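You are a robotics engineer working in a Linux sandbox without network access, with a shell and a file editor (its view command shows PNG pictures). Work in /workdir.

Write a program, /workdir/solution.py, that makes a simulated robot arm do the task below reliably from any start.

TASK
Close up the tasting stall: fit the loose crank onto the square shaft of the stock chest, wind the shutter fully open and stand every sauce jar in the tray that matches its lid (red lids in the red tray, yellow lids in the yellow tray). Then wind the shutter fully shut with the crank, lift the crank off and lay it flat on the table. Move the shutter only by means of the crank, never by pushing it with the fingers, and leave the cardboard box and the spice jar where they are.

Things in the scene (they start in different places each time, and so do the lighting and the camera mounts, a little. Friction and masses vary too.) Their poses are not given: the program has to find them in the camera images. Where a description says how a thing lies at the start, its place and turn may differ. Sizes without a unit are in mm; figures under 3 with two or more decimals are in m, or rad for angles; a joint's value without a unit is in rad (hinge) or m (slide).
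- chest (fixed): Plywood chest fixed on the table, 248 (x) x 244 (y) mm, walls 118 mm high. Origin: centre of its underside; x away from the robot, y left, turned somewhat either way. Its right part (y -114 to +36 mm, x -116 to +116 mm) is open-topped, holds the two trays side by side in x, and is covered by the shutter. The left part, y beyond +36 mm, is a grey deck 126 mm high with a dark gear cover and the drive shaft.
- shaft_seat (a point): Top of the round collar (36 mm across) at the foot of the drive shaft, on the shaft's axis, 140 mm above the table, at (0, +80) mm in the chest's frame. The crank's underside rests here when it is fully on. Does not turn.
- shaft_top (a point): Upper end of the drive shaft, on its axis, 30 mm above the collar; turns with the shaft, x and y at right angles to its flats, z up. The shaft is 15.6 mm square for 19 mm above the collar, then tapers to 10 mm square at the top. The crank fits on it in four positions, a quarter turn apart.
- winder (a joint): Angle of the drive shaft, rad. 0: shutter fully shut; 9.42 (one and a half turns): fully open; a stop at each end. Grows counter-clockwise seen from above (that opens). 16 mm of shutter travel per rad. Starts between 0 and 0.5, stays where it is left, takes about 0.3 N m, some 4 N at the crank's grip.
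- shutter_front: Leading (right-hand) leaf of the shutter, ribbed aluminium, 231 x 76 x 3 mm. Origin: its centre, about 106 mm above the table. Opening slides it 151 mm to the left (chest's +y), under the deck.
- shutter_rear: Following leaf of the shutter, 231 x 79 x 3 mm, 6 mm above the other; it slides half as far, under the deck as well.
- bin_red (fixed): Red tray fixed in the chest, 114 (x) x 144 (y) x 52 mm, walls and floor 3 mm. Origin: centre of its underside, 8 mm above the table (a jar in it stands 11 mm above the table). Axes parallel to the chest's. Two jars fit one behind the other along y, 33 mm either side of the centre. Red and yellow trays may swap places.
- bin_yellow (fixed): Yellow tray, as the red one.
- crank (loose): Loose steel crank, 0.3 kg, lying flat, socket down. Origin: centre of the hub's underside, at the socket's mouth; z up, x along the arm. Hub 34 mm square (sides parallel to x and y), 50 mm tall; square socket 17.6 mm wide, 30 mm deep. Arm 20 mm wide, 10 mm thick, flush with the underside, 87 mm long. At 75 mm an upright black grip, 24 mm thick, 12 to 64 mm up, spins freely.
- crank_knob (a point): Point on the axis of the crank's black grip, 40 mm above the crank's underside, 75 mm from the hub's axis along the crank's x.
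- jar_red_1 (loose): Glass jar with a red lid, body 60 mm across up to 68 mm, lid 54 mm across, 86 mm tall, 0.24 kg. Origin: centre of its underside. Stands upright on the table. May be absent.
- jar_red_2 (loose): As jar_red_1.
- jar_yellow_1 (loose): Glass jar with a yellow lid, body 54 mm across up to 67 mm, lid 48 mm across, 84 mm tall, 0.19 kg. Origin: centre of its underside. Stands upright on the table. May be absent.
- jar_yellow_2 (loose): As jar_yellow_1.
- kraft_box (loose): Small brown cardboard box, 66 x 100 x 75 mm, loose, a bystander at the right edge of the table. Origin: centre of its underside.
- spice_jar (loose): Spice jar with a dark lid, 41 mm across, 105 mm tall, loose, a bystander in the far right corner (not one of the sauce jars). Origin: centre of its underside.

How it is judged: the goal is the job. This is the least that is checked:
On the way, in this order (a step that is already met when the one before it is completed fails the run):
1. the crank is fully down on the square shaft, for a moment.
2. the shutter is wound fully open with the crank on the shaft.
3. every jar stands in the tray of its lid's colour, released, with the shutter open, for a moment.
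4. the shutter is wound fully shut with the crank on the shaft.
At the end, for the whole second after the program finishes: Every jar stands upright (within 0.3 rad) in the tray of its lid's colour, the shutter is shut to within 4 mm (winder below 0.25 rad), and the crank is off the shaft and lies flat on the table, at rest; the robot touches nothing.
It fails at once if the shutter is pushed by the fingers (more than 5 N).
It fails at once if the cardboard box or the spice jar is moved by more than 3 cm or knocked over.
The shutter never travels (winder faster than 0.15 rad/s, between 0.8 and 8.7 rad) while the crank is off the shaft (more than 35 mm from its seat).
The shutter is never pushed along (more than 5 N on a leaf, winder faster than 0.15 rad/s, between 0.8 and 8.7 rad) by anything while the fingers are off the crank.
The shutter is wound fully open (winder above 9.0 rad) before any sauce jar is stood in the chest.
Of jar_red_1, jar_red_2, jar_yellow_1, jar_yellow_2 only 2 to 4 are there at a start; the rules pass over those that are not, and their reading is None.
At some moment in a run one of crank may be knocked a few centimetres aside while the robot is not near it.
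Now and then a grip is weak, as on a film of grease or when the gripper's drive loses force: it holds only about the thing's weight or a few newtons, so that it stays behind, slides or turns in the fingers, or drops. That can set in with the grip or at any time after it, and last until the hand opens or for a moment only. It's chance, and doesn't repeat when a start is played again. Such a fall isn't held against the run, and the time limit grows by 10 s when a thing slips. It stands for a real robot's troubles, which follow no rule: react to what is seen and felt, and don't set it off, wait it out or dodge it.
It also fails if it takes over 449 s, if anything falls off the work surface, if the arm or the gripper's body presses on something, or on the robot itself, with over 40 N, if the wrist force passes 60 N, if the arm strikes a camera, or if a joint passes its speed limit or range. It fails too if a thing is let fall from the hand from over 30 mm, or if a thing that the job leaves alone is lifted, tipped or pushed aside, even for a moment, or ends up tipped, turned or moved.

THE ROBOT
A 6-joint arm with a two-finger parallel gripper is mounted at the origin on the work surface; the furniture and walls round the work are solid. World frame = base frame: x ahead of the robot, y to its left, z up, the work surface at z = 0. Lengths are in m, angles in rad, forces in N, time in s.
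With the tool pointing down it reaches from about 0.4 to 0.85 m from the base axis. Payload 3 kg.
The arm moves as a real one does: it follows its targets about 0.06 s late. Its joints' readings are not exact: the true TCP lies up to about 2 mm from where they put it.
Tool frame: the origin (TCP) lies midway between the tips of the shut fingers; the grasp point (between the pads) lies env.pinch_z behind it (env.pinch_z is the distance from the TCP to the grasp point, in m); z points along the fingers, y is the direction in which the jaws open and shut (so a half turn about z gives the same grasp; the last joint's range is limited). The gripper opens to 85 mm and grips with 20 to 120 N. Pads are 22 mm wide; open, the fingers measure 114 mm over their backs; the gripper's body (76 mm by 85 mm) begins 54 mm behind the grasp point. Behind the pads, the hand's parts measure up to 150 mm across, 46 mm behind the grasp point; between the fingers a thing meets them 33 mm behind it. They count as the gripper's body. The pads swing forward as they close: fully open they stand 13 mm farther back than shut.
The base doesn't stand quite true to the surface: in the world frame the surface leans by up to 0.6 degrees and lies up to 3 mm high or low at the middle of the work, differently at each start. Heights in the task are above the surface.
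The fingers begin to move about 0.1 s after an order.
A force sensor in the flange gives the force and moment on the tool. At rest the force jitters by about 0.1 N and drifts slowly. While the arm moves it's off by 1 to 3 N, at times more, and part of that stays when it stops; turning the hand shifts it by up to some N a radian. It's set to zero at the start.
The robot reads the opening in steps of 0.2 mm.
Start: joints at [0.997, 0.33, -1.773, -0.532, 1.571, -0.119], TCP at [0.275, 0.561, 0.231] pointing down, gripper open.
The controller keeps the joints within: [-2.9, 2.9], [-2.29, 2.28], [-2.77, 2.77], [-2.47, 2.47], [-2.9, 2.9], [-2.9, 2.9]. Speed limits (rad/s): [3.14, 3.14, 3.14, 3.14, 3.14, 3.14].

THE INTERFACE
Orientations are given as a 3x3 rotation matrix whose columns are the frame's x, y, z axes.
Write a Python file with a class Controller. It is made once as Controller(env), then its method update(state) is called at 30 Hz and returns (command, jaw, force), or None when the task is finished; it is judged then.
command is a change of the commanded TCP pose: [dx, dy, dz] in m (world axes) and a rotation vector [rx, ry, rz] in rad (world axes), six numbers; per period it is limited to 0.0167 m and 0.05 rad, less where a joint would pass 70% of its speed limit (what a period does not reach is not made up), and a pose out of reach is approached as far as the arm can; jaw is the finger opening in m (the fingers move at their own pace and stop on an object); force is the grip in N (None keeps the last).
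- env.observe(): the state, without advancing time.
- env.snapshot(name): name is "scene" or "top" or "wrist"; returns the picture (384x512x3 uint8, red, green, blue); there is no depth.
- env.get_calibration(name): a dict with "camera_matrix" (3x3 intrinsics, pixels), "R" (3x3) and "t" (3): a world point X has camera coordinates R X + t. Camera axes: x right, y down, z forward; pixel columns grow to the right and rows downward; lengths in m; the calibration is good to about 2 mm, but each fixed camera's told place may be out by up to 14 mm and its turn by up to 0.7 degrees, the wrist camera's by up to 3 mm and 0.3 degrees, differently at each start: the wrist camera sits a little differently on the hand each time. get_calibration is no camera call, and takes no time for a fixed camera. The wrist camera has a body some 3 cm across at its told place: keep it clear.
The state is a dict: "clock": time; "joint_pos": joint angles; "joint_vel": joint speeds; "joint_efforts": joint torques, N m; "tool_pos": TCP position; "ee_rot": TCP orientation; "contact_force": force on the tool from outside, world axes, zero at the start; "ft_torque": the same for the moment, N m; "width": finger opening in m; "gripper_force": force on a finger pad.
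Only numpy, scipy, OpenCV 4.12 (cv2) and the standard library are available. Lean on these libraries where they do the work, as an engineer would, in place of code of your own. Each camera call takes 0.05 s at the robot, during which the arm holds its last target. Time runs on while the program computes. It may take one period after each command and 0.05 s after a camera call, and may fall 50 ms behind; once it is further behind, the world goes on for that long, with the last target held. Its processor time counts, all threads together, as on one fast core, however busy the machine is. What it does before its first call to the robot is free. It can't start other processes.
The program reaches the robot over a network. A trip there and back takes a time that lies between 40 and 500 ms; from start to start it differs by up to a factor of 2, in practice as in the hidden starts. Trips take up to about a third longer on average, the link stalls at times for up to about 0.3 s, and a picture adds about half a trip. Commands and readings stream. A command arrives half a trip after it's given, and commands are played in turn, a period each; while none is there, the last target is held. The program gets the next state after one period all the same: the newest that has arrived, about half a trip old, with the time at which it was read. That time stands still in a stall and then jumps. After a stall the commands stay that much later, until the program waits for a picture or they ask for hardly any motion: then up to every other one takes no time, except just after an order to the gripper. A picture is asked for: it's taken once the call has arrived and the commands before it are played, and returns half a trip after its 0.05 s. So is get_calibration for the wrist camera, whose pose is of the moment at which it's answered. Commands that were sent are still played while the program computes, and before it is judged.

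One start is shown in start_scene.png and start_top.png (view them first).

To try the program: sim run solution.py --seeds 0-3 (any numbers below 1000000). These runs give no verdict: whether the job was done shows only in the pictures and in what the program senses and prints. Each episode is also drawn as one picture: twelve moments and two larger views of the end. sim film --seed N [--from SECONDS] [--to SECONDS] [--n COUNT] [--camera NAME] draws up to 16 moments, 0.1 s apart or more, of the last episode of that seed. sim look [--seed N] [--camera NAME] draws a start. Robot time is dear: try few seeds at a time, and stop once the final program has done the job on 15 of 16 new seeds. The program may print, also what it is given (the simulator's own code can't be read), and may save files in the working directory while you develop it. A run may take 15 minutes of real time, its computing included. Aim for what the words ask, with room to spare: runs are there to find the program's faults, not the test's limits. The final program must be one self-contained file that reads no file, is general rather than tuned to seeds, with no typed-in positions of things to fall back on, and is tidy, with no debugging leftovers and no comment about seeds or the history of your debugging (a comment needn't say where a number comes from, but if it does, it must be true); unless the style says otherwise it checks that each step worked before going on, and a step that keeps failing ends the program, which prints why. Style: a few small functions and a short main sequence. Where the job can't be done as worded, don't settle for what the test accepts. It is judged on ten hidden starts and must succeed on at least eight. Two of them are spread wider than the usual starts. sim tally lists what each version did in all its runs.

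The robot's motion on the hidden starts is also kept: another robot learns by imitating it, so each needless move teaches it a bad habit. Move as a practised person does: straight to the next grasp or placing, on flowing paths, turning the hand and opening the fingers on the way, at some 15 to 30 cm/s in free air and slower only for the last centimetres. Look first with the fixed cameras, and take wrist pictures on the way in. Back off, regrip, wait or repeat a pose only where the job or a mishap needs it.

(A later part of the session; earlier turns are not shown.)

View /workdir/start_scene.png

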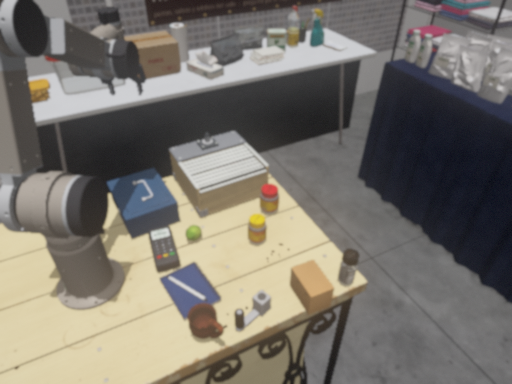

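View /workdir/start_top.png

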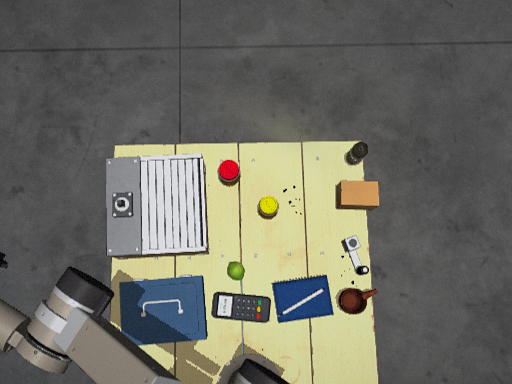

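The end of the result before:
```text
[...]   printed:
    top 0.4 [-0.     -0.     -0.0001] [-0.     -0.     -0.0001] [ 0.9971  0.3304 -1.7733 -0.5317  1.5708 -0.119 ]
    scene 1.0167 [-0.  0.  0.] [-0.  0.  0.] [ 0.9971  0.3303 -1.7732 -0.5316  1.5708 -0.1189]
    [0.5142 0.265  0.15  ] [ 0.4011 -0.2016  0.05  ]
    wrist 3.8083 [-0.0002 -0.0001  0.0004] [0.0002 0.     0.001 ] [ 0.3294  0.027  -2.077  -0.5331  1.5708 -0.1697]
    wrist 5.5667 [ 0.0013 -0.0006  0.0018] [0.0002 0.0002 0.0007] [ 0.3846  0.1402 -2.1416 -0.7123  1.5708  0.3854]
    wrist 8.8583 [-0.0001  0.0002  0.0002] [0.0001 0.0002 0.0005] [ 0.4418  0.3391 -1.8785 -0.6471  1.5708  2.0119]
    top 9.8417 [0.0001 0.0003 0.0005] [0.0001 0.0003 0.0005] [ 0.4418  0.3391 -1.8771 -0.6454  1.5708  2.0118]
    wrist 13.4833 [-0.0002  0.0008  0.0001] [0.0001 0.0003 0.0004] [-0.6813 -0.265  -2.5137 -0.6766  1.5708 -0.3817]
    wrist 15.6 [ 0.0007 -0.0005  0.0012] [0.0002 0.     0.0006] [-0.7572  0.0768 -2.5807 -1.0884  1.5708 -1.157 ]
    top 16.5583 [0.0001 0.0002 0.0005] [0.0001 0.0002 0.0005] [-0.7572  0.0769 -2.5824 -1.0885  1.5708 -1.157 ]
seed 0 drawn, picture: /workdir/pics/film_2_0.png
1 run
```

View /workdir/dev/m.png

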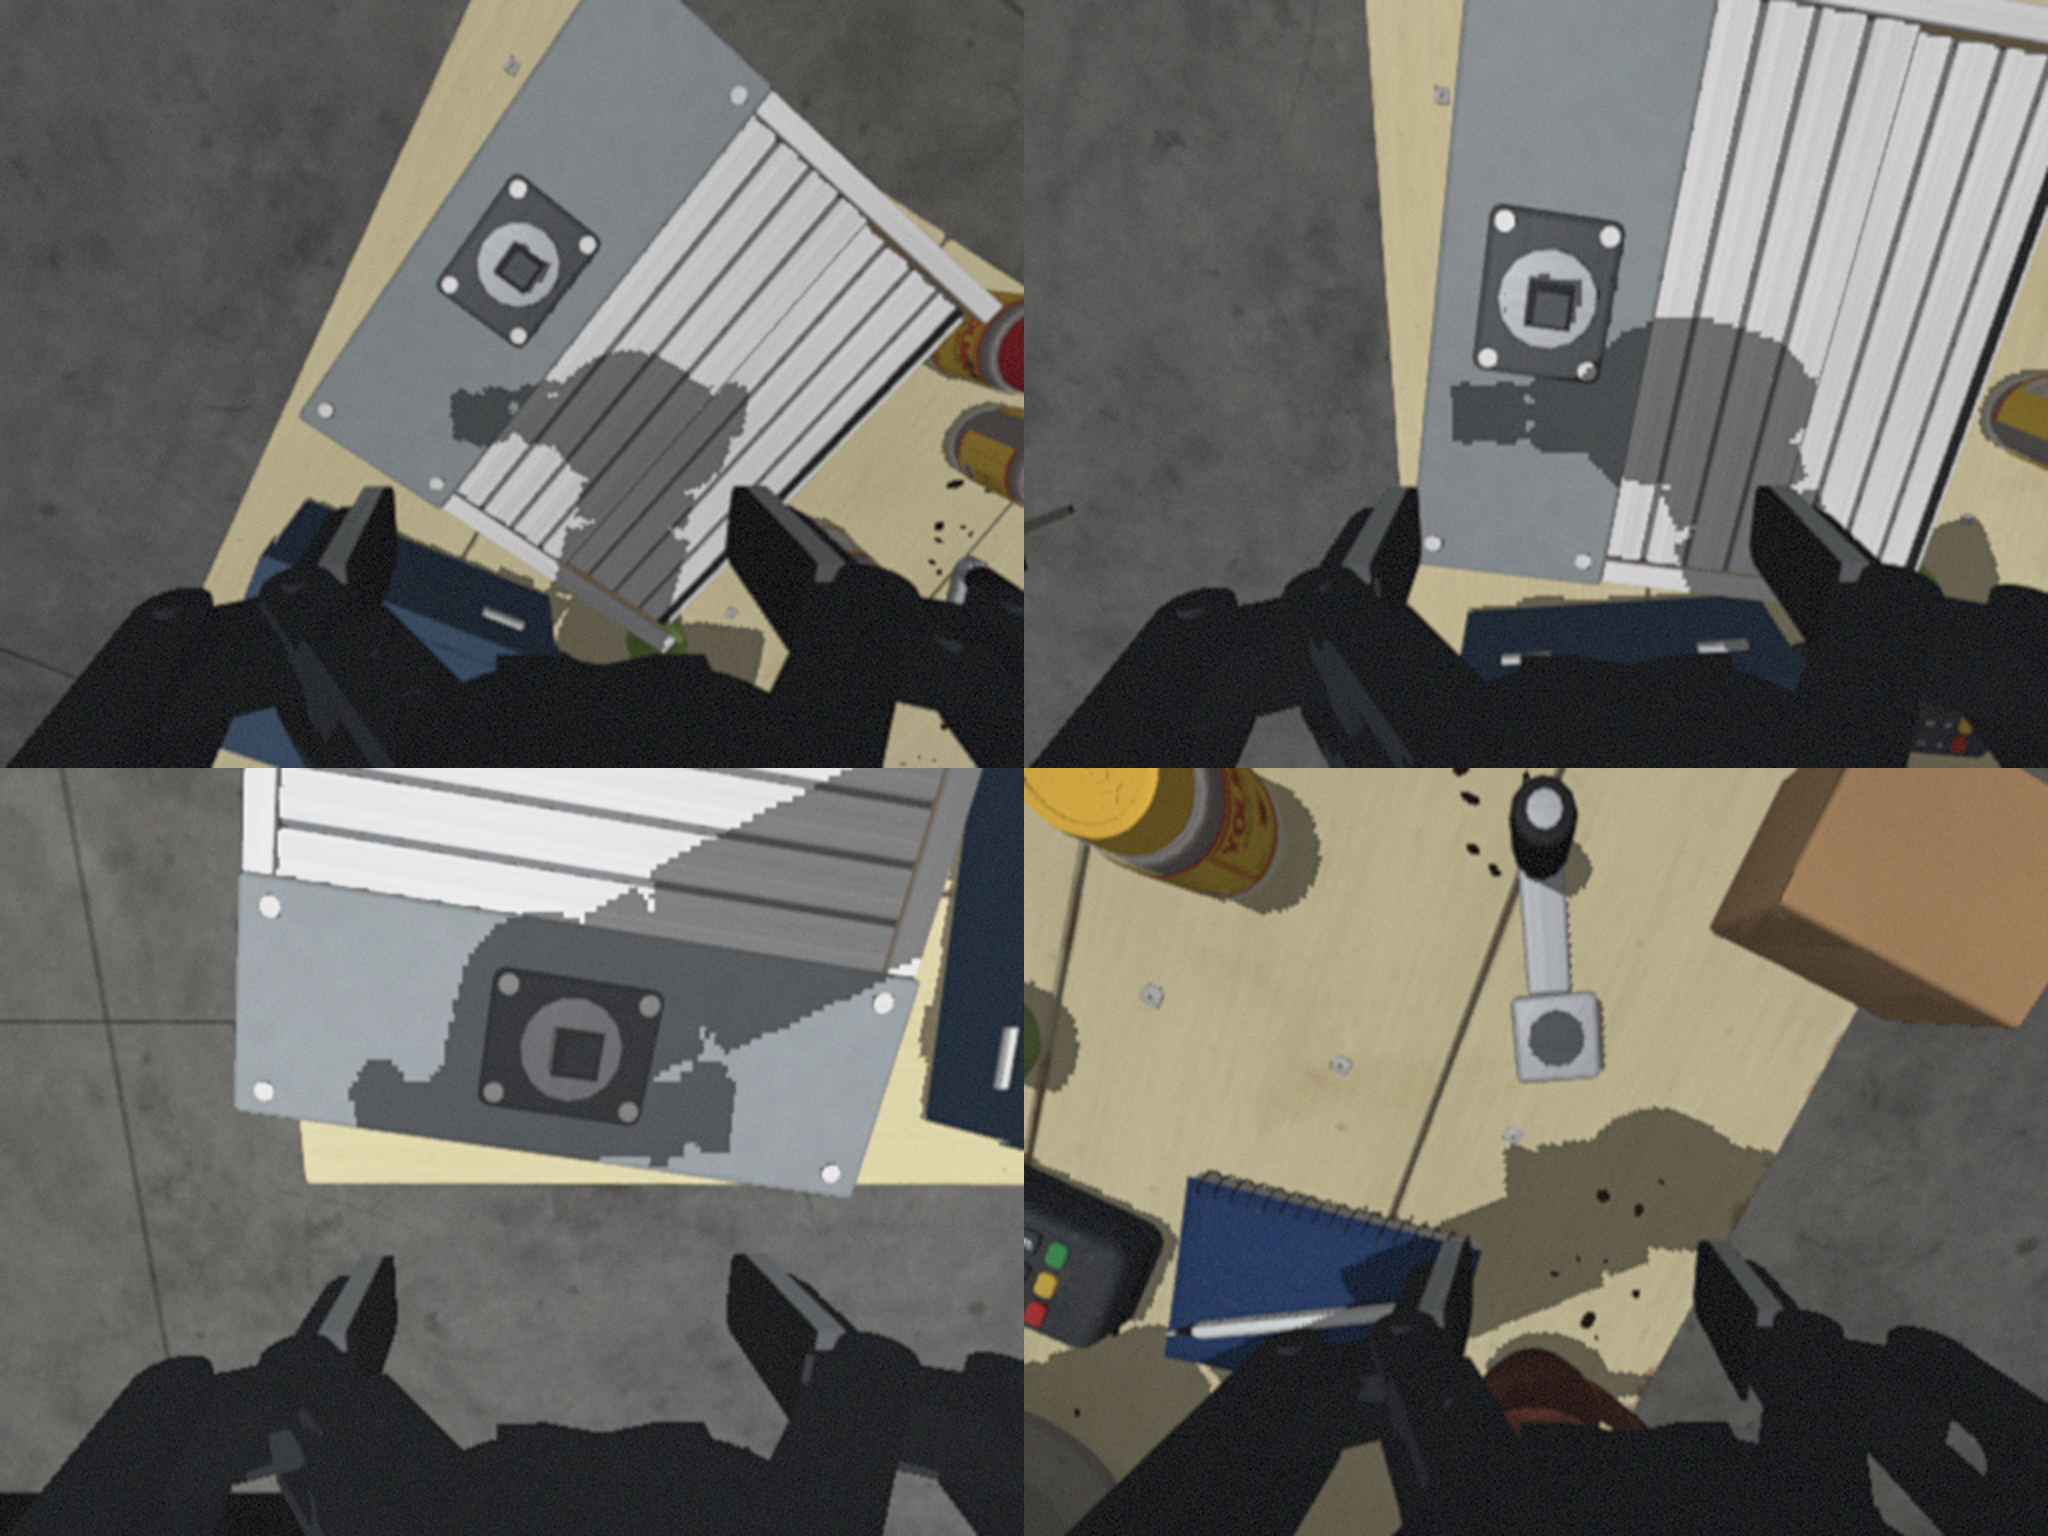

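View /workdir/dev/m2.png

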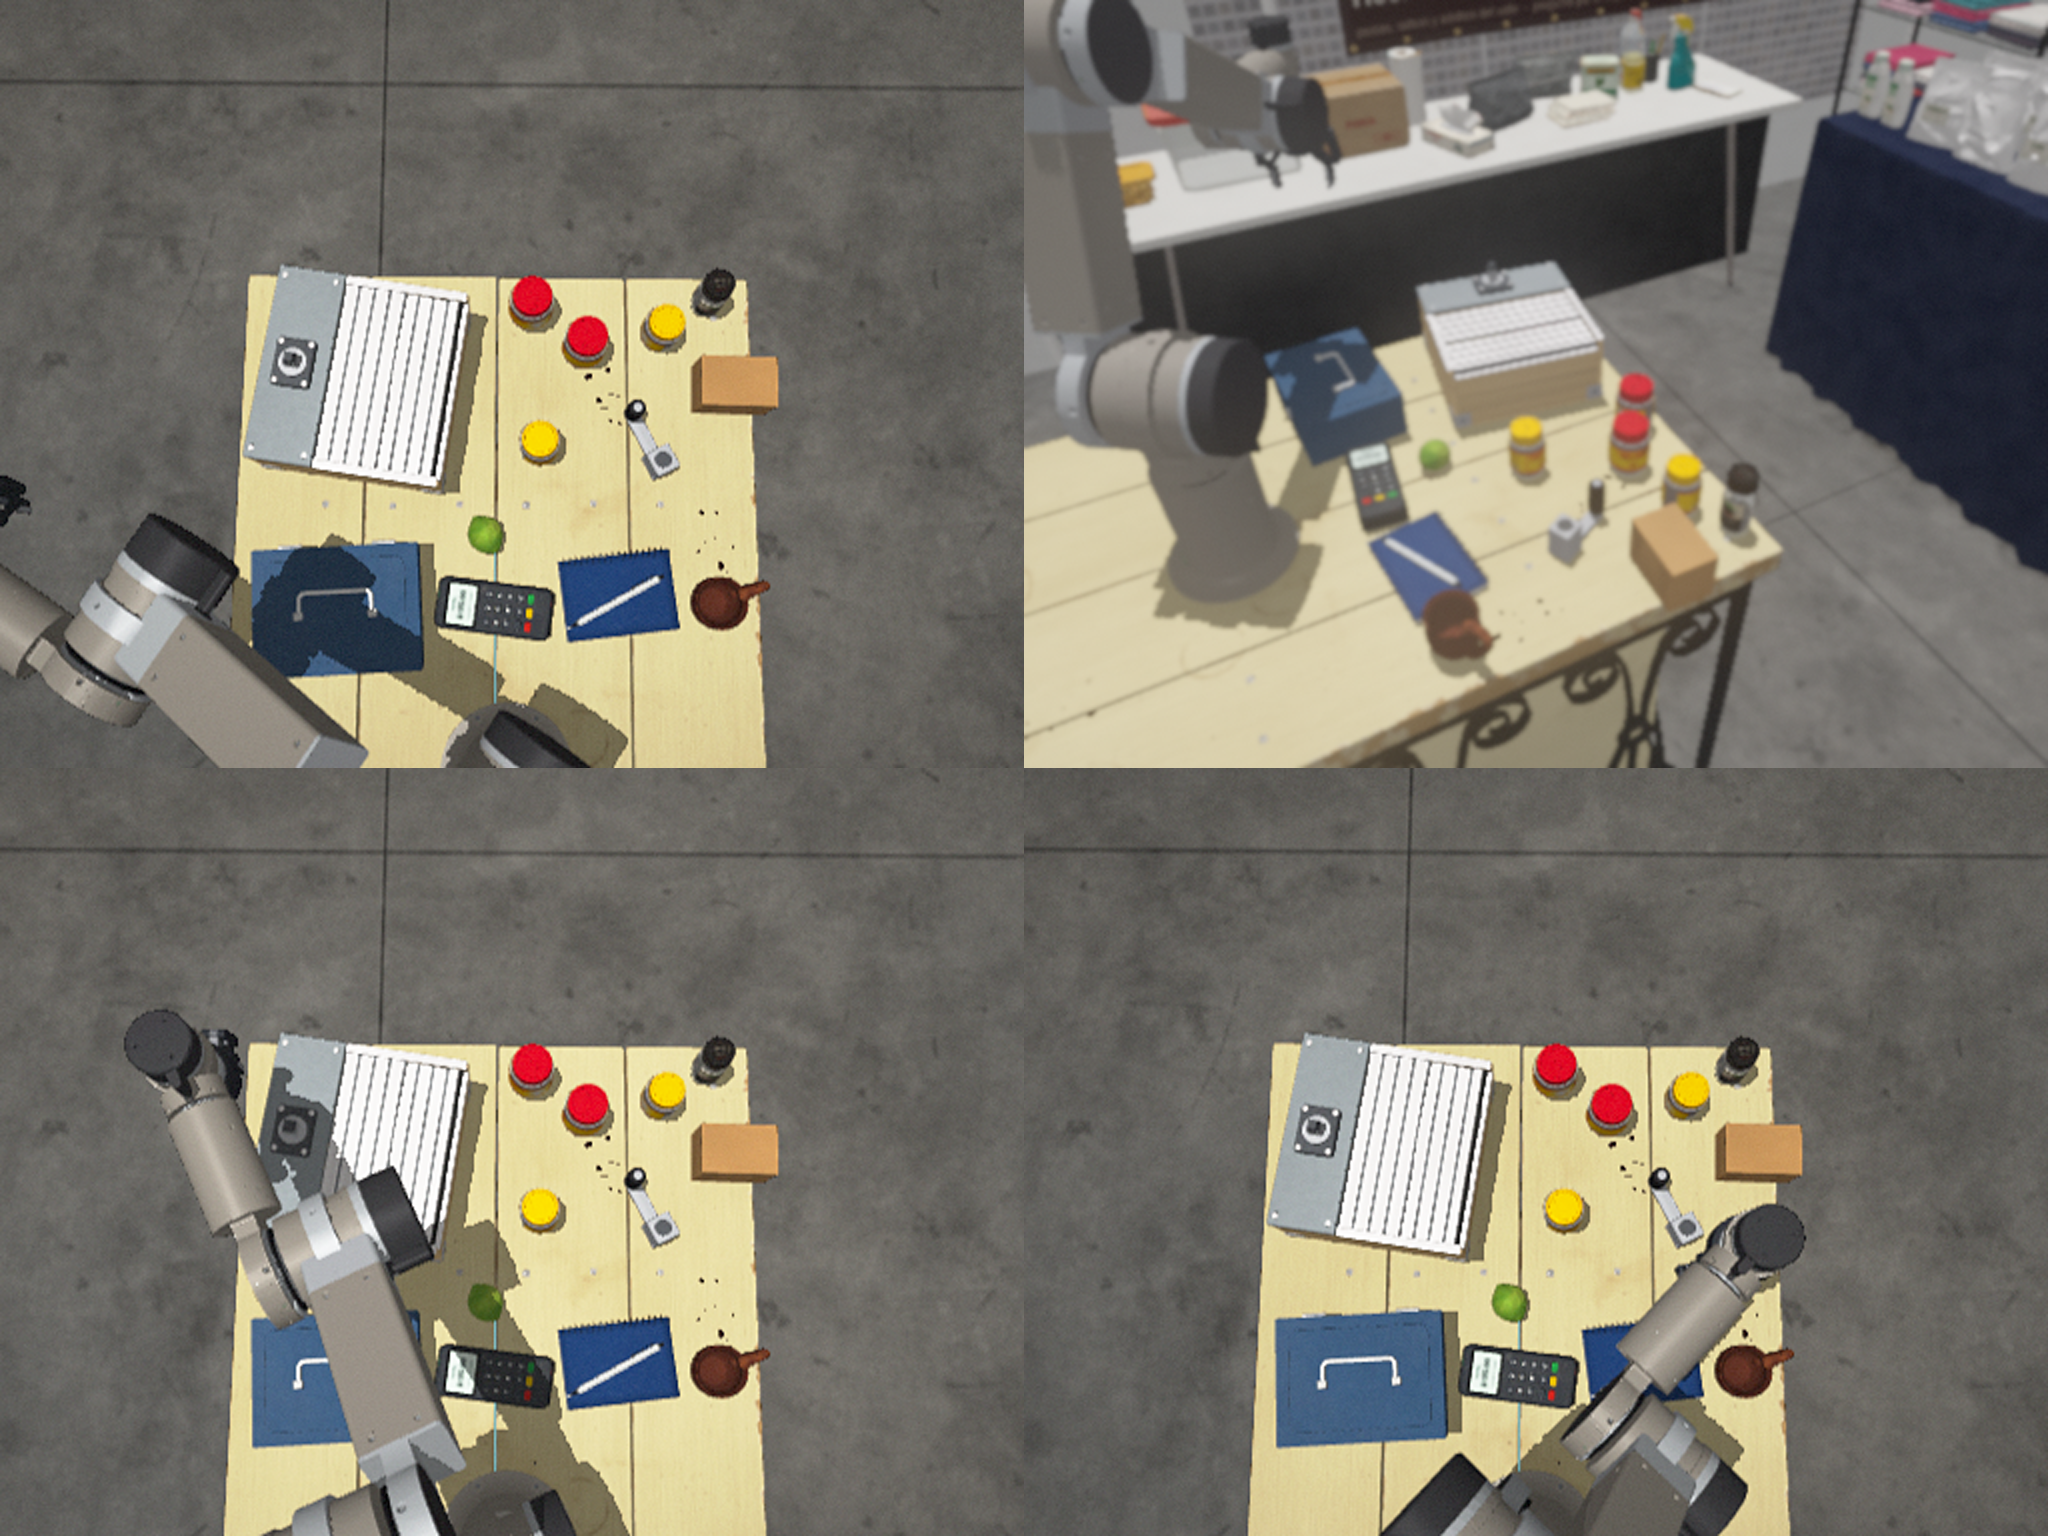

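```bash
cd /workdir; mkdir -p dev/starts; cat > dev/p2.py <<'E'
import numpy as np, pickle
np.set_printoptions(precision=4,suppress=True)
class Controller:
    def __init__(s,env):
        d={n:(env.snapshot(n),env.get_calibration(n)) for n in ('top','wrist')}; st=d['st']=env.observe()
        k=d['wrist'][1];E=st['ee_rot'];R,t=k['R'],k['t']
        print(E.T@(-R.T@t-st['tool_pos']),(E.T@R.T)[:,2],k['camera_matrix'][[0,0,1],[0,2,2]],d['top'][1]['camera_matrix'][[0,0,1],[0,2,2]],-d['top'][1]['R'].T@d['top'][1]['t'])
        pickle.dump(d,open('dev/starts/%d.pkl'%(int(d['top'][0].sum())%1000000),'wb'))
    def update(s,st): return None
E
sim run dev/p2.py --seeds 0-11 | grep -v -e peaks -e printed -e drawn
cat > dev/a1.py <<'E'
import pickle,cv2,numpy as np
from scipy.optimize import least_squares
np.set_printoptions(precision=4,suppress=True)
l,p=pickle.load(open('dev/p1.pkl','rb'))
Q=np.array([x[0]['joint_pos'] for x in l]);P=np.array([x[0]['tool_pos'] for x in l])
r=P[:,0]*np.cos(Q[:,0])+P[:,1]*np.sin(Q[:,0]);d=-P[:,0]*np.sin(Q[:,0])+P[:,1]*np.cos(Q[:,0]);print(d.mean(),d.std())
print((Q[:,1]-Q[:,2]+Q[:,3])[::50])
for i in range(0,len(Q),30):print(np.hypot(*P[i,:2]),P[i,2],Q[i])
def rect(im,c,o,yaw,z,half,res):
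    g=np.arange(-half,half,res);X,Y=np.meshgrid(g,-g)
    W=np.stack([o[0]+X*np.cos(yaw)-Y*np.sin(yaw),o[1]+X*np.sin(yaw)+Y*np.cos(yaw),X*0+z],-1)
    u=(W@c['R'].T+c['t'])@c['camera_matrix'].T;u=(u[...,:2]/u[...,2:]).astype('f4')
    return cv2.remap(im[...,::-1],u,None,cv2.INTER_CUBIC)
w=[x for x in p if x[0]=='wrist']
o=[rect(x[1],x[2],(.522,.265),-.14,.138,.06,.0002) for x in w[:3]]
o2=[rect(x[1],x[2],(.445,-.205),.45,.05,.075,.00025) for x in w[3:]]+[cv2.resize(w[2][1][220:320,130:430,::-1],(600,600),interpolation=cv2.INTER_CUBIC)]
cv2.imwrite('dev/m.png',np.vstack([np.hstack(o),np.hstack(o2)]))
E
python3 dev/a1.py
```

View /workdir/dev/m.png

```text
seed 0: ran (2.86 s)
    [ 0.068  -0.0118 -0.1424] [-0.2703  0.0001  0.9628] [278.4665 255.6182 195.0949] [523.3505 246.6345 193.0814] [0.2488 0.0143 1.4197]
seed 1: ran (2.79 s)
    [ 0.068  -0.0118 -0.1424] [-0.2702  0.0001  0.9628] [278.4665 255.6182 195.0949] [523.3505 246.6345 193.0814] [0.2501 0.0153 1.4078]
seed 2: ran (2.62 s)
    [ 0.068  -0.0118 -0.1424] [-0.2703  0.0001  0.9628] [278.4665 255.6182 195.0949] [523.3505 246.6345 193.0814] [ 0.2292 -0.0068  1.4428]
seed 3: ran (2.23 s)
    [ 0.068  -0.0118 -0.1424] [-0.2702  0.0001  0.9628] [278.4665 255.6182 195.0949] [523.3505 246.6345 193.0814] [ 0.2318 -0.0009  1.4324]
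seed 4: ran (2.83 s)
    [ 0.068  -0.0118 -0.1424] [-0.2701  0.0002  0.9628] [278.4665 255.6182 195.0949] [523.3505 246.6345 193.0814] [0.2505 0.0141 1.4034]
seed 5: ran (2.18 s)
    [ 0.068  -0.0118 -0.1424] [-0.2703  0.0001  0.9628] [278.4665 255.6182 195.0949] [523.3505 246.6345 193.0814] [ 0.2195 -0.002   1.4307]
seed 6: ran (2.35 s)
    [ 0.068  -0.0118 -0.1423] [-0.2703  0.0001  0.9628] [278.4665 255.6182 195.0949] [523.3505 246.6345 193.0814] [ 0.2337 -0.0089  1.4422]
seed 7: ran (2.33 s)
    [ 0.068  -0.0118 -0.1424] [-0.2703  0.0001  0.9628] [278.4665 255.6182 195.0949] [523.3505 246.6345 193.0814] [0.2312 0.0078 1.4052]
seed 8: ran (2.74 s)
    [ 0.068  -0.0118 -0.1424] [-0.2702  0.      0.9628] [278.4665 255.6182 195.0949] [523.3505 246.6345 193.0814] [0.2229 0.0141 1.4318]
seed 9: ran (2.81 s)
    [ 0.068  -0.0118 -0.1424] [-0.2702  0.0001  0.9628] [278.4665 255.6182 195.0949] [523.3505 246.6345 193.0814] [0.2315 0.0151 1.4347]
seed 10: ran (2.47 s)
    [ 0.068  -0.0118 -0.1424] [-0.2703  0.0001  0.9628] [278.4665 255.6182 195.0949] [523.3505 246.6345 193.0814] [ 0.2422 -0.0036  1.4411]
seed 11: ran (2.18 s)
    [ 0.068  -0.0118 -0.1424] [-0.2703  0.0001  0.9628] [278.4665 255.6182 195.0949] [523.3505 246.6345 193.0814] [0.2103 0.0133 1.4035]
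12 run
0.07419166654043813 6.557521061932291e-06
[1.5719 1.566  1.5708 1.5698 1.5776 1.5672]
0.6247808577589291 0.23076612851961426 [ 0.997   0.3304 -1.7732 -0.5317  1.5708 -0.1191]
0.5892017461510178 0.23495329093192197 [ 0.8926  0.2362 -1.888  -0.5532  1.5708 -0.1108]
0.5211100314632082 0.25017400265908313 [ 0.4403  0.0328 -2.0802 -0.5522  1.5708 -0.1476]
0.5243075769443128 0.22970581172361587 [ 0.3512  0.078  -2.1045 -0.6164  1.5708  0.1107]
0.5349841310489922 0.19803045425728166 [ 0.3955  0.1691 -2.1185 -0.7147  1.5708  0.6081]
0.5848059904755555 0.19869176143554257 [ 0.4287  0.287  -1.9608 -0.678   1.5708  1.5765]
0.6051897622009071 0.19869253601212025 [ 0.4407  0.3353 -1.8857 -0.6454  1.5708  1.9936]
0.47966556766515633 0.19896163140313577 [ 0.1671  0.0241 -2.2767 -0.7235  1.5708  1.2958]
0.3883031265425831 0.20186417529259185 [-0.42   -0.2746 -2.5172 -0.6756  1.5708  0.1139]
0.39051366389619885 0.2003600503020438 [-0.6826 -0.2615 -2.5128 -0.6816  1.5708 -0.3897]
```

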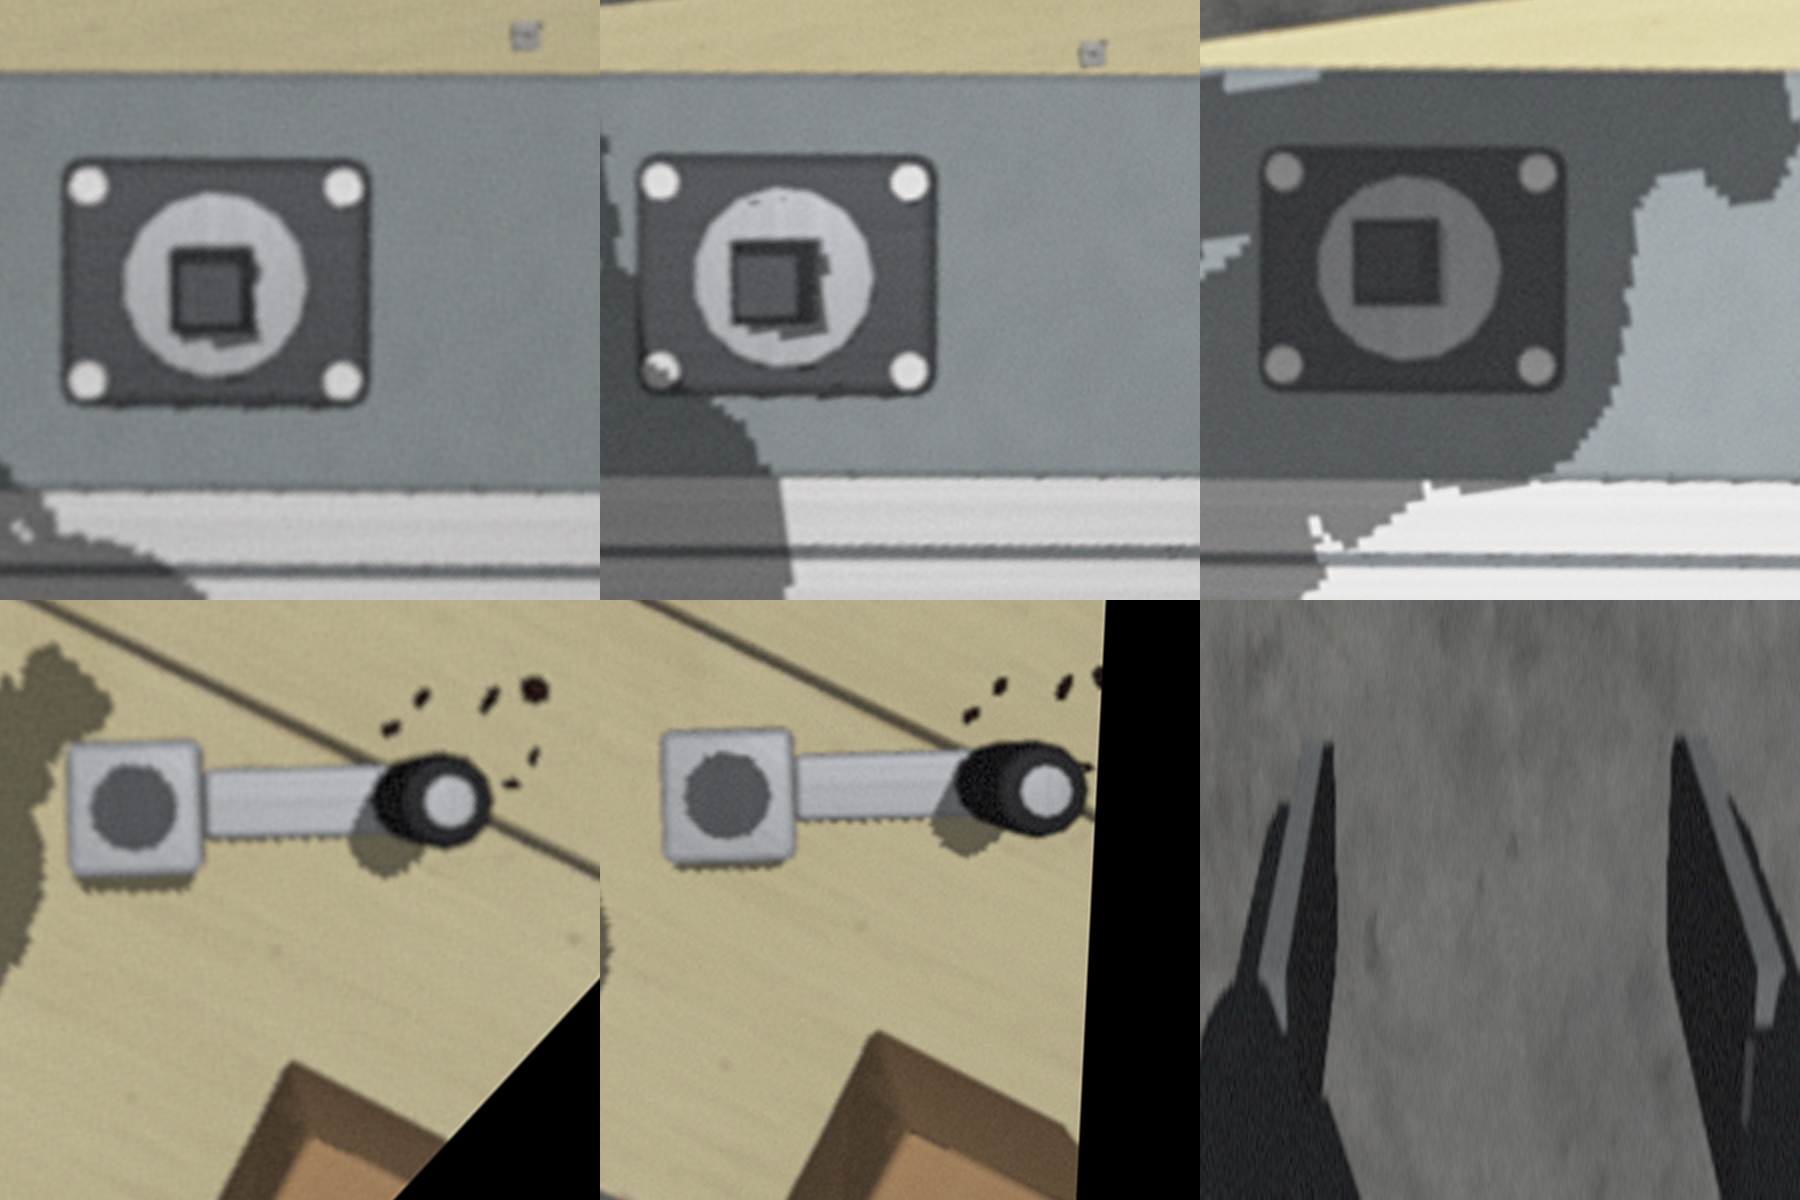

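```bash
cd /workdir; cat > dev/a2.py <<'E'
import pickle,cv2,numpy as np,glob
from scipy.optimize import least_squares
from scipy.spatial.transform import Rotation as Rot
np.set_printoptions(precision=4,suppress=True,linewidth=150)
l,p=pickle.load(open('dev/p1.pkl','rb'))
Q=np.array([x[0]['joint_pos'] for x in l]);P=np.array([x[0]['tool_pos'] for x in l])
r=P[:,0]*np.cos(Q[:,0])+P[:,1]*np.sin(Q[:,0])
def fk(a,Q):
    b=Q[:,1];c=b-Q[:,2];d=c+Q[:,3]
    return a[0]+a[1]*np.sin(b)+a[2]*np.sin(c)+a[5]*np.cos(c)+a[4]*np.cos(d),a[3]+a[1]*np.cos(b)+a[2]*np.cos(c)-a[5]*np.sin(c)+a[6]*np.cos(d)
s=least_squares(lambda a:np.r_[fk(a,Q)[0]-r,fk(a,Q)[1]-P[:,2]],np.ones(7)*.1);print(s.x,abs(s.fun).max())
w=[x for x in p if x[0]=='wrist']
for x in w:
    k=x[2];st=x[3];E=st['ee_rot'];R,t=k['R'],k['t']
    print(E.T@(-R.T@t-st['tool_pos']),(E.T@R.T)[:,2],E[:,2],st['joint_vel'])
for i in range(60,135): print(l[i][0]['clock'],l[i][0]['tool_pos'],l[i][1],l[i][0]['ee_rot'][:2,2],l[i][0]['contact_force'])
ims=[pickle.load(open(f,'rb'))['wrist'][0][...,::-1] for f in sorted(glob.glob('dev/starts/*'))]
ims=[cv2.resize(i[200:],None,fx=1.3,fy=1.3) for i in ims]
cv2.imwrite('dev/m.png',np.vstack([np.hstack(ims[i:i+3]) for i in range(0,12,3)]))
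E
python3 dev/a2.py
```

View /workdir/dev/m.png

```text
[0.232  0.3619 0.3148 0.0486 0.2266 0.     0.2323] 8.539980473454278e-06
[ 0.0683 -0.0118 -0.143 ] [-0.2694  0.0004  0.963 ] [-0.0001 -0.     -1.    ] [ 0.     -0.0001  0.0103  0.0003 -0.0015 -0.002 ]
[ 0.067  -0.0127 -0.1412] [-0.2714  0.0008  0.9625] [ 0.0012  0.0005 -1.    ] [ 0.0139  0.0059 -0.0119 -0.0096  0.0009  0.0066]
[ 0.0679 -0.012  -0.1427] [-0.2702  0.0002  0.9628] [ 0.0002  0.0001 -1.    ] [-0.0008  0.0009  0.007   0.009   0.0004  0.0014]
[ 0.0683 -0.0113 -0.1428] [-0.2693  0.0003  0.9631] [-0.0011  0.0008 -1.    ] [-0.0068  0.0039  0.0025 -0.0059 -0.0007 -0.0019]
[ 0.0678 -0.0123 -0.1418] [-0.2708 -0.0012  0.9626] [ 0.0012 -0.0012 -1.    ] [-0.0015 -0.0003 -0.0083 -0.0035  0.0007 -0.0009]
3.025 [0.435  0.2869 0.2502] [0.461  0.2373 0.2499] [0.009  0.0042] [ 2.9884 -3.0175  1.7768]
3.0583 [0.4383 0.2812 0.2505] [0.4614 0.2365 0.25  ] [0.009  0.0041] [ 3.9103 -1.1768  1.0596]
3.075 [0.4399 0.2784 0.2506] [0.4615 0.2363 0.25  ] [0.009 0.004] [ 3.1545 -0.0258  0.7554]
3.0917 [0.4414 0.2757 0.2508] [0.4615 0.2363 0.25  ] [0.0091 0.004 ] [3.0786 0.6855 0.3488]
3.125 [0.4444 0.2705 0.2511] [0.4615 0.2363 0.25  ] [0.0092 0.0039] [ 3.2081 -1.6073 -0.8523]
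3.1917 [0.4496 0.261  0.2514] [0.4615 0.2363 0.25  ] [0.0086 0.0035] [ 3.182  -2.5016  0.5608]
3.225 [0.4517 0.2567 0.2512] [0.4615 0.2363 0.25  ] [0.0076 0.003 ] [ 3.2689 -3.0668  1.0017]
4.1833 [0.4617 0.2363 0.251 ] [0.4615 0.2365 0.2497] [0.0009 0.0002] [ 2.9962 -1.5412 -0.6663]
4.2167 [0.4617 0.2363 0.2509] [0.4613 0.237  0.2487] [0.0008 0.0003] [ 3.3776 -1.3049 -0.2174]
4.25 [0.4617 0.2363 0.251 ] [0.4611 0.2379 0.2472] [0.0008 0.0003] [ 3.2334 -1.3289 -0.3631]
4.275 [0.4617 0.2363 0.2509] [0.4608 0.239  0.2452] [0.0008 0.0003] [ 3.2553 -1.423  -0.3074]
4.3083 [0.4617 0.2363 0.251 ] [0.4605 0.2404 0.2428] [0.0008 0.0003] [ 3.2732 -1.464  -0.8631]
4.3417 [0.4618 0.2363 0.251 ] [0.4601 0.242  0.2401] [0.001  0.0004] [ 3.107  -1.4572 -0.6009]
4.375 [0.4618 0.2363 0.251 ] [0.4596 0.2437 0.237 ] [0.0009 0.0003] [ 3.2187 -1.442  -0.5404]
4.4167 [0.4617 0.2363 0.251 ] [0.4591 0.2456 0.2338] [0.0008 0.0003] [ 3.2047 -1.2325 -0.6034]
4.45 [0.4618 0.2363 0.251 ] [0.4586 0.2476 0.2303] [0.001  0.0003] [ 3.1151 -1.3275 -0.6674]
4.4667 [0.4618 0.2363 0.251 ] [0.4581 0.2496 0.2268] [0.0009 0.0003] [ 2.986  -1.4299 -0.8911]
4.4833 [0.4617 0.2363 0.251 ] [0.4576 0.2517 0.2232] [0.0009 0.0003] [ 3.0425 -1.3454 -0.6392]
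4.5167 [0.4617 0.2363 0.251 ] [0.4571 0.2537 0.2197] [0.0008 0.0003] [ 3.0183 -1.4507 -0.7777]
4.5833 [0.4618 0.2363 0.251 ] [0.4566 0.2557 0.2162] [0.0008 0.0003] [ 3.2595 -1.3895 -0.6121]
4.6167 [0.4617 0.2363 0.251 ] [0.4561 0.2576 0.213 ] [0.0009 0.0003] [ 2.9464 -1.7397 -0.7403]
4.65 [0.4618 0.2363 0.2509] [0.4556 0.2593 0.2099] [0.0006 0.0002] [ 3.7484 -1.5531  0.5745]
4.6833 [0.4619 0.2363 0.25  ] [0.4552 0.2609 0.2072] [-0.0006 -0.0002] [ 2.2261 -3.5296 -0.1648]
4.7083 [0.4625 0.2366 0.2496] [0.4549 0.2623 0.2048] [0.0005 0.0002] [ 3.0941 -3.3121  0.4162]
4.7417 [0.4635 0.2375 0.2489] [0.4546 0.2634 0.2028] [0.0033 0.0011] [ 4.2961 -3.5567  1.0972]
4.7833 [0.4638 0.2391 0.2463] [0.4544 0.2643 0.2013] [0.0047 0.0017] [ 3.1385 -3.2957  0.3171]
4.8167 [0.4635 0.2406 0.2435] [0.4542 0.2648 0.2003] [0.0048 0.0017] [ 4.4219 -3.2622 -0.271 ]
4.85 [0.4631 0.2423 0.2402] [0.4542 0.265  0.2   ] [0.0046 0.0016] [ 4.4273 -4.2789 -0.5734]
4.8833 [0.4627 0.2442 0.2368] [0.4542 0.265  0.2   ] [0.0045 0.0016] [ 5.0857 -4.0399  1.15  ]
4.9167 [0.4623 0.2462 0.2333] [0.4542 0.265  0.2   ] [0.0044 0.0017] [ 5.4099 -3.1098  0.6818]
4.95 [0.4618 0.2482 0.2297] [0.4542 0.265  0.2   ] [0.0044 0.0016] [ 5.3503 -3.3915  0.0698]
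4.9583 [0.4617 0.2487 0.2288] [0.4542 0.265  0.2   ] [0.0044 0.0016] [ 4.5058 -3.548   0.6381]
5.9833 [0.4544 0.2652 0.2006] [0.4542 0.2651 0.2   ] [ 0. -0.] [ 5.3381 -4.9204  0.0131]
6.0167 [0.4544 0.2652 0.2006] [0.4543 0.2652 0.2   ] [0.0001 0.    ] [ 5.4377 -4.6507 -0.1264]
6.05 [0.4544 0.2652 0.2006] [0.4545 0.2654 0.2   ] [-0. -0.] [ 5.404  -4.98   -0.0163]
6.0833 [0.4543 0.2653 0.2006] [0.4548 0.2657 0.2   ] [0. 0.] [ 5.5536 -4.6325 -0.3405]
6.1167 [0.4544 0.2652 0.2006] [0.4551 0.266  0.2   ] [0.     0.0001] [ 5.506  -4.7366 -0.3419]
6.15 [0.4543 0.2652 0.2006] [0.4555 0.2664 0.2   ] [0. 0.] [ 5.7412 -4.8445 -0.351 ]
6.175 [0.4543 0.2652 0.2005] [0.456  0.2669 0.2   ] [-0.0001 -0.    ] [ 5.5139 -4.7573 -0.1942]
6.2083 [0.4543 0.2652 0.2005] [0.4565 0.2674 0.2   ] [-0.0001  0.    ] [ 5.4683 -4.8273 -0.3387]
6.2333 [0.4543 0.2652 0.2006] [0.4571 0.268  0.2   ] [-0.  0.] [ 5.4597 -4.8246 -0.128 ]
6.2667 [0.4543 0.2652 0.2005] [0.4578 0.2686 0.2   ] [-0. -0.] [ 5.5705 -5.075  -0.3089]
6.3167 [0.4543 0.2652 0.2005] [0.4585 0.2694 0.2   ] [-0.     -0.0001] [ 5.6518 -4.8708 -0.38  ]
6.35 [0.4543 0.2652 0.2006] [0.4593 0.2701 0.2   ] [0. 0.] [ 5.6074 -4.6581 -0.0072]
6.3833 [0.4543 0.2652 0.2005] [0.4601 0.2709 0.2   ] [-0.0002 -0.    ] [ 5.5807 -4.8334 -0.1276]
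6.4167 [0.4543 0.2652 0.2004] [0.4609 0.2718 0.2   ] [-0.0004 -0.0001] [ 4.9527 -4.7738 -0.3104]
6.4417 [0.4543 0.2652 0.2002] [0.4619 0.2727 0.2   ] [-0.0006 -0.0002] [ 5.1584 -4.6989 -0.2824]
6.475 [0.4542 0.2652 0.1999] [0.4628 0.2737 0.2   ] [-0.0012 -0.0005] [ 4.9023 -4.4281  0.4718]
6.5 [0.4542 0.2652 0.1996] [0.4638 0.2747 0.2   ] [-0.0016 -0.0007] [ 4.6241 -5.0335  0.1825]
6.5167 [0.4542 0.2652 0.1994] [0.4648 0.2757 0.2   ] [-0.002  -0.0008] [ 4.8954 -6.1167 -0.0779]
6.55 [0.454  0.2654 0.199 ] [0.4659 0.2768 0.2   ] [-0.0028 -0.0011] [ 4.3253 -5.6513  0.0021]
6.6167 [0.4534 0.2659 0.1975] [0.467  0.2779 0.2   ] [-0.0054 -0.0022] [ 4.747  -4.6467  0.2085]
6.6333 [0.4534 0.266  0.1972] [0.4682 0.279  0.2   ] [-0.0059 -0.0025] [ 4.7233 -5.0613 -0.4341]
6.6667 [0.4538 0.2666 0.197 ] [0.4693 0.2802 0.2   ] [-0.0061 -0.0025] [ 6.0223 -5.229  -0.3339]
6.7 [0.4545 0.2672 0.1971] [0.4705 0.2814 0.2   ] [-0.0057 -0.0023] [ 6.719  -5.3242  0.3845]
6.7417 [0.4554 0.2681 0.1972] [0.4718 0.2826 0.2   ] [-0.0051 -0.0021] [ 4.4866 -5.7869  0.3447]
6.775 [0.4563 0.2689 0.1974] [0.473  0.2839 0.2   ] [-0.0045 -0.0019] [ 4.5414 -6.1233 -0.3812]
6.8083 [0.4572 0.2698 0.1976] [0.4743 0.2851 0.2   ] [-0.0039 -0.0016] [ 5.2203 -6.7615 -0.5164]
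6.8417 [0.4582 0.2706 0.1977] [0.4756 0.2864 0.2   ] [-0.0033 -0.0014] [ 5.4913 -6.4745  0.0305]
6.875 [0.4592 0.2716 0.1979] [0.4768 0.2877 0.2   ] [-0.0026 -0.0011] [ 5.4682 -6.2867  0.9941]
6.9083 [0.4603 0.2726 0.198 ] [0.4782 0.289  0.2   ] [-0.0019 -0.0008] [ 4.0452 -5.7922  0.7767]
6.95 [0.4618 0.2739 0.1983] [0.4795 0.2904 0.2   ] [-0.0009 -0.0004] [ 4.3424 -6.9245  0.5757]
6.9833 [0.463  0.275  0.1985] [0.4808 0.2917 0.2   ] [-0.  0.] [ 5.0691 -6.6347 -0.016 ]
7.0167 [0.4643 0.2762 0.1987] [0.4822 0.293  0.2   ] [0.0008 0.0004] [ 4.9201 -7.3173  0.0597]
7.05 [0.4655 0.2773 0.1989] [0.4835 0.2944 0.2   ] [0.0015 0.0006] [ 5.005  -7.9544  1.0962]
7.0667 [0.466  0.2778 0.1989] [0.4848 0.2957 0.2   ] [0.0013 0.0006] [ 4.5177 -7.2666  0.4525]
7.1 [0.4671 0.279  0.1988] [0.4862 0.297  0.2   ] [0.001  0.0004] [ 5.186  -6.8188  0.7707]
7.1417 [0.4685 0.2804 0.1987] [0.4875 0.2984 0.2   ] [0.0009 0.0004] [ 4.6191 -7.0298  1.4078]
7.175 [0.4698 0.2816 0.1987] [0.4888 0.2997 0.2   ] [0.0009 0.0003] [ 4.4119 -7.1223  0.2547]
7.2083 [0.471  0.2829 0.1987] [0.4902 0.301  0.2   ] [0.0009 0.0004] [ 4.5257 -7.8943 -0.0397]
7.2417 [0.4723 0.2841 0.1987] [0.4915 0.3024 0.2   ] [0.0009 0.0004] [ 5.595  -7.8236 -1.5807]
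7.2833 [0.4739 0.2857 0.1987] [0.4928 0.3037 0.2   ] [0.0008 0.0004] [ 5.1304 -9.0794 -0.583 ]
7.3167 [0.4751 0.287  0.1987] [0.4941 0.3049 0.2   ] [0.0008 0.0004] [ 5.2836 -8.4849  0.0893]
7.35 [0.4765 0.2883 0.1988] [0.4953 0.3062 0.2   ] [0.001  0.0004] [ 5.8132 -9.2911  0.9454]
7.3833 [0.4778 0.2896 0.1987] [0.4966 0.3075 0.2   ] [0.0009 0.0004] [ 4.811  -9.2891  0.1231]
```

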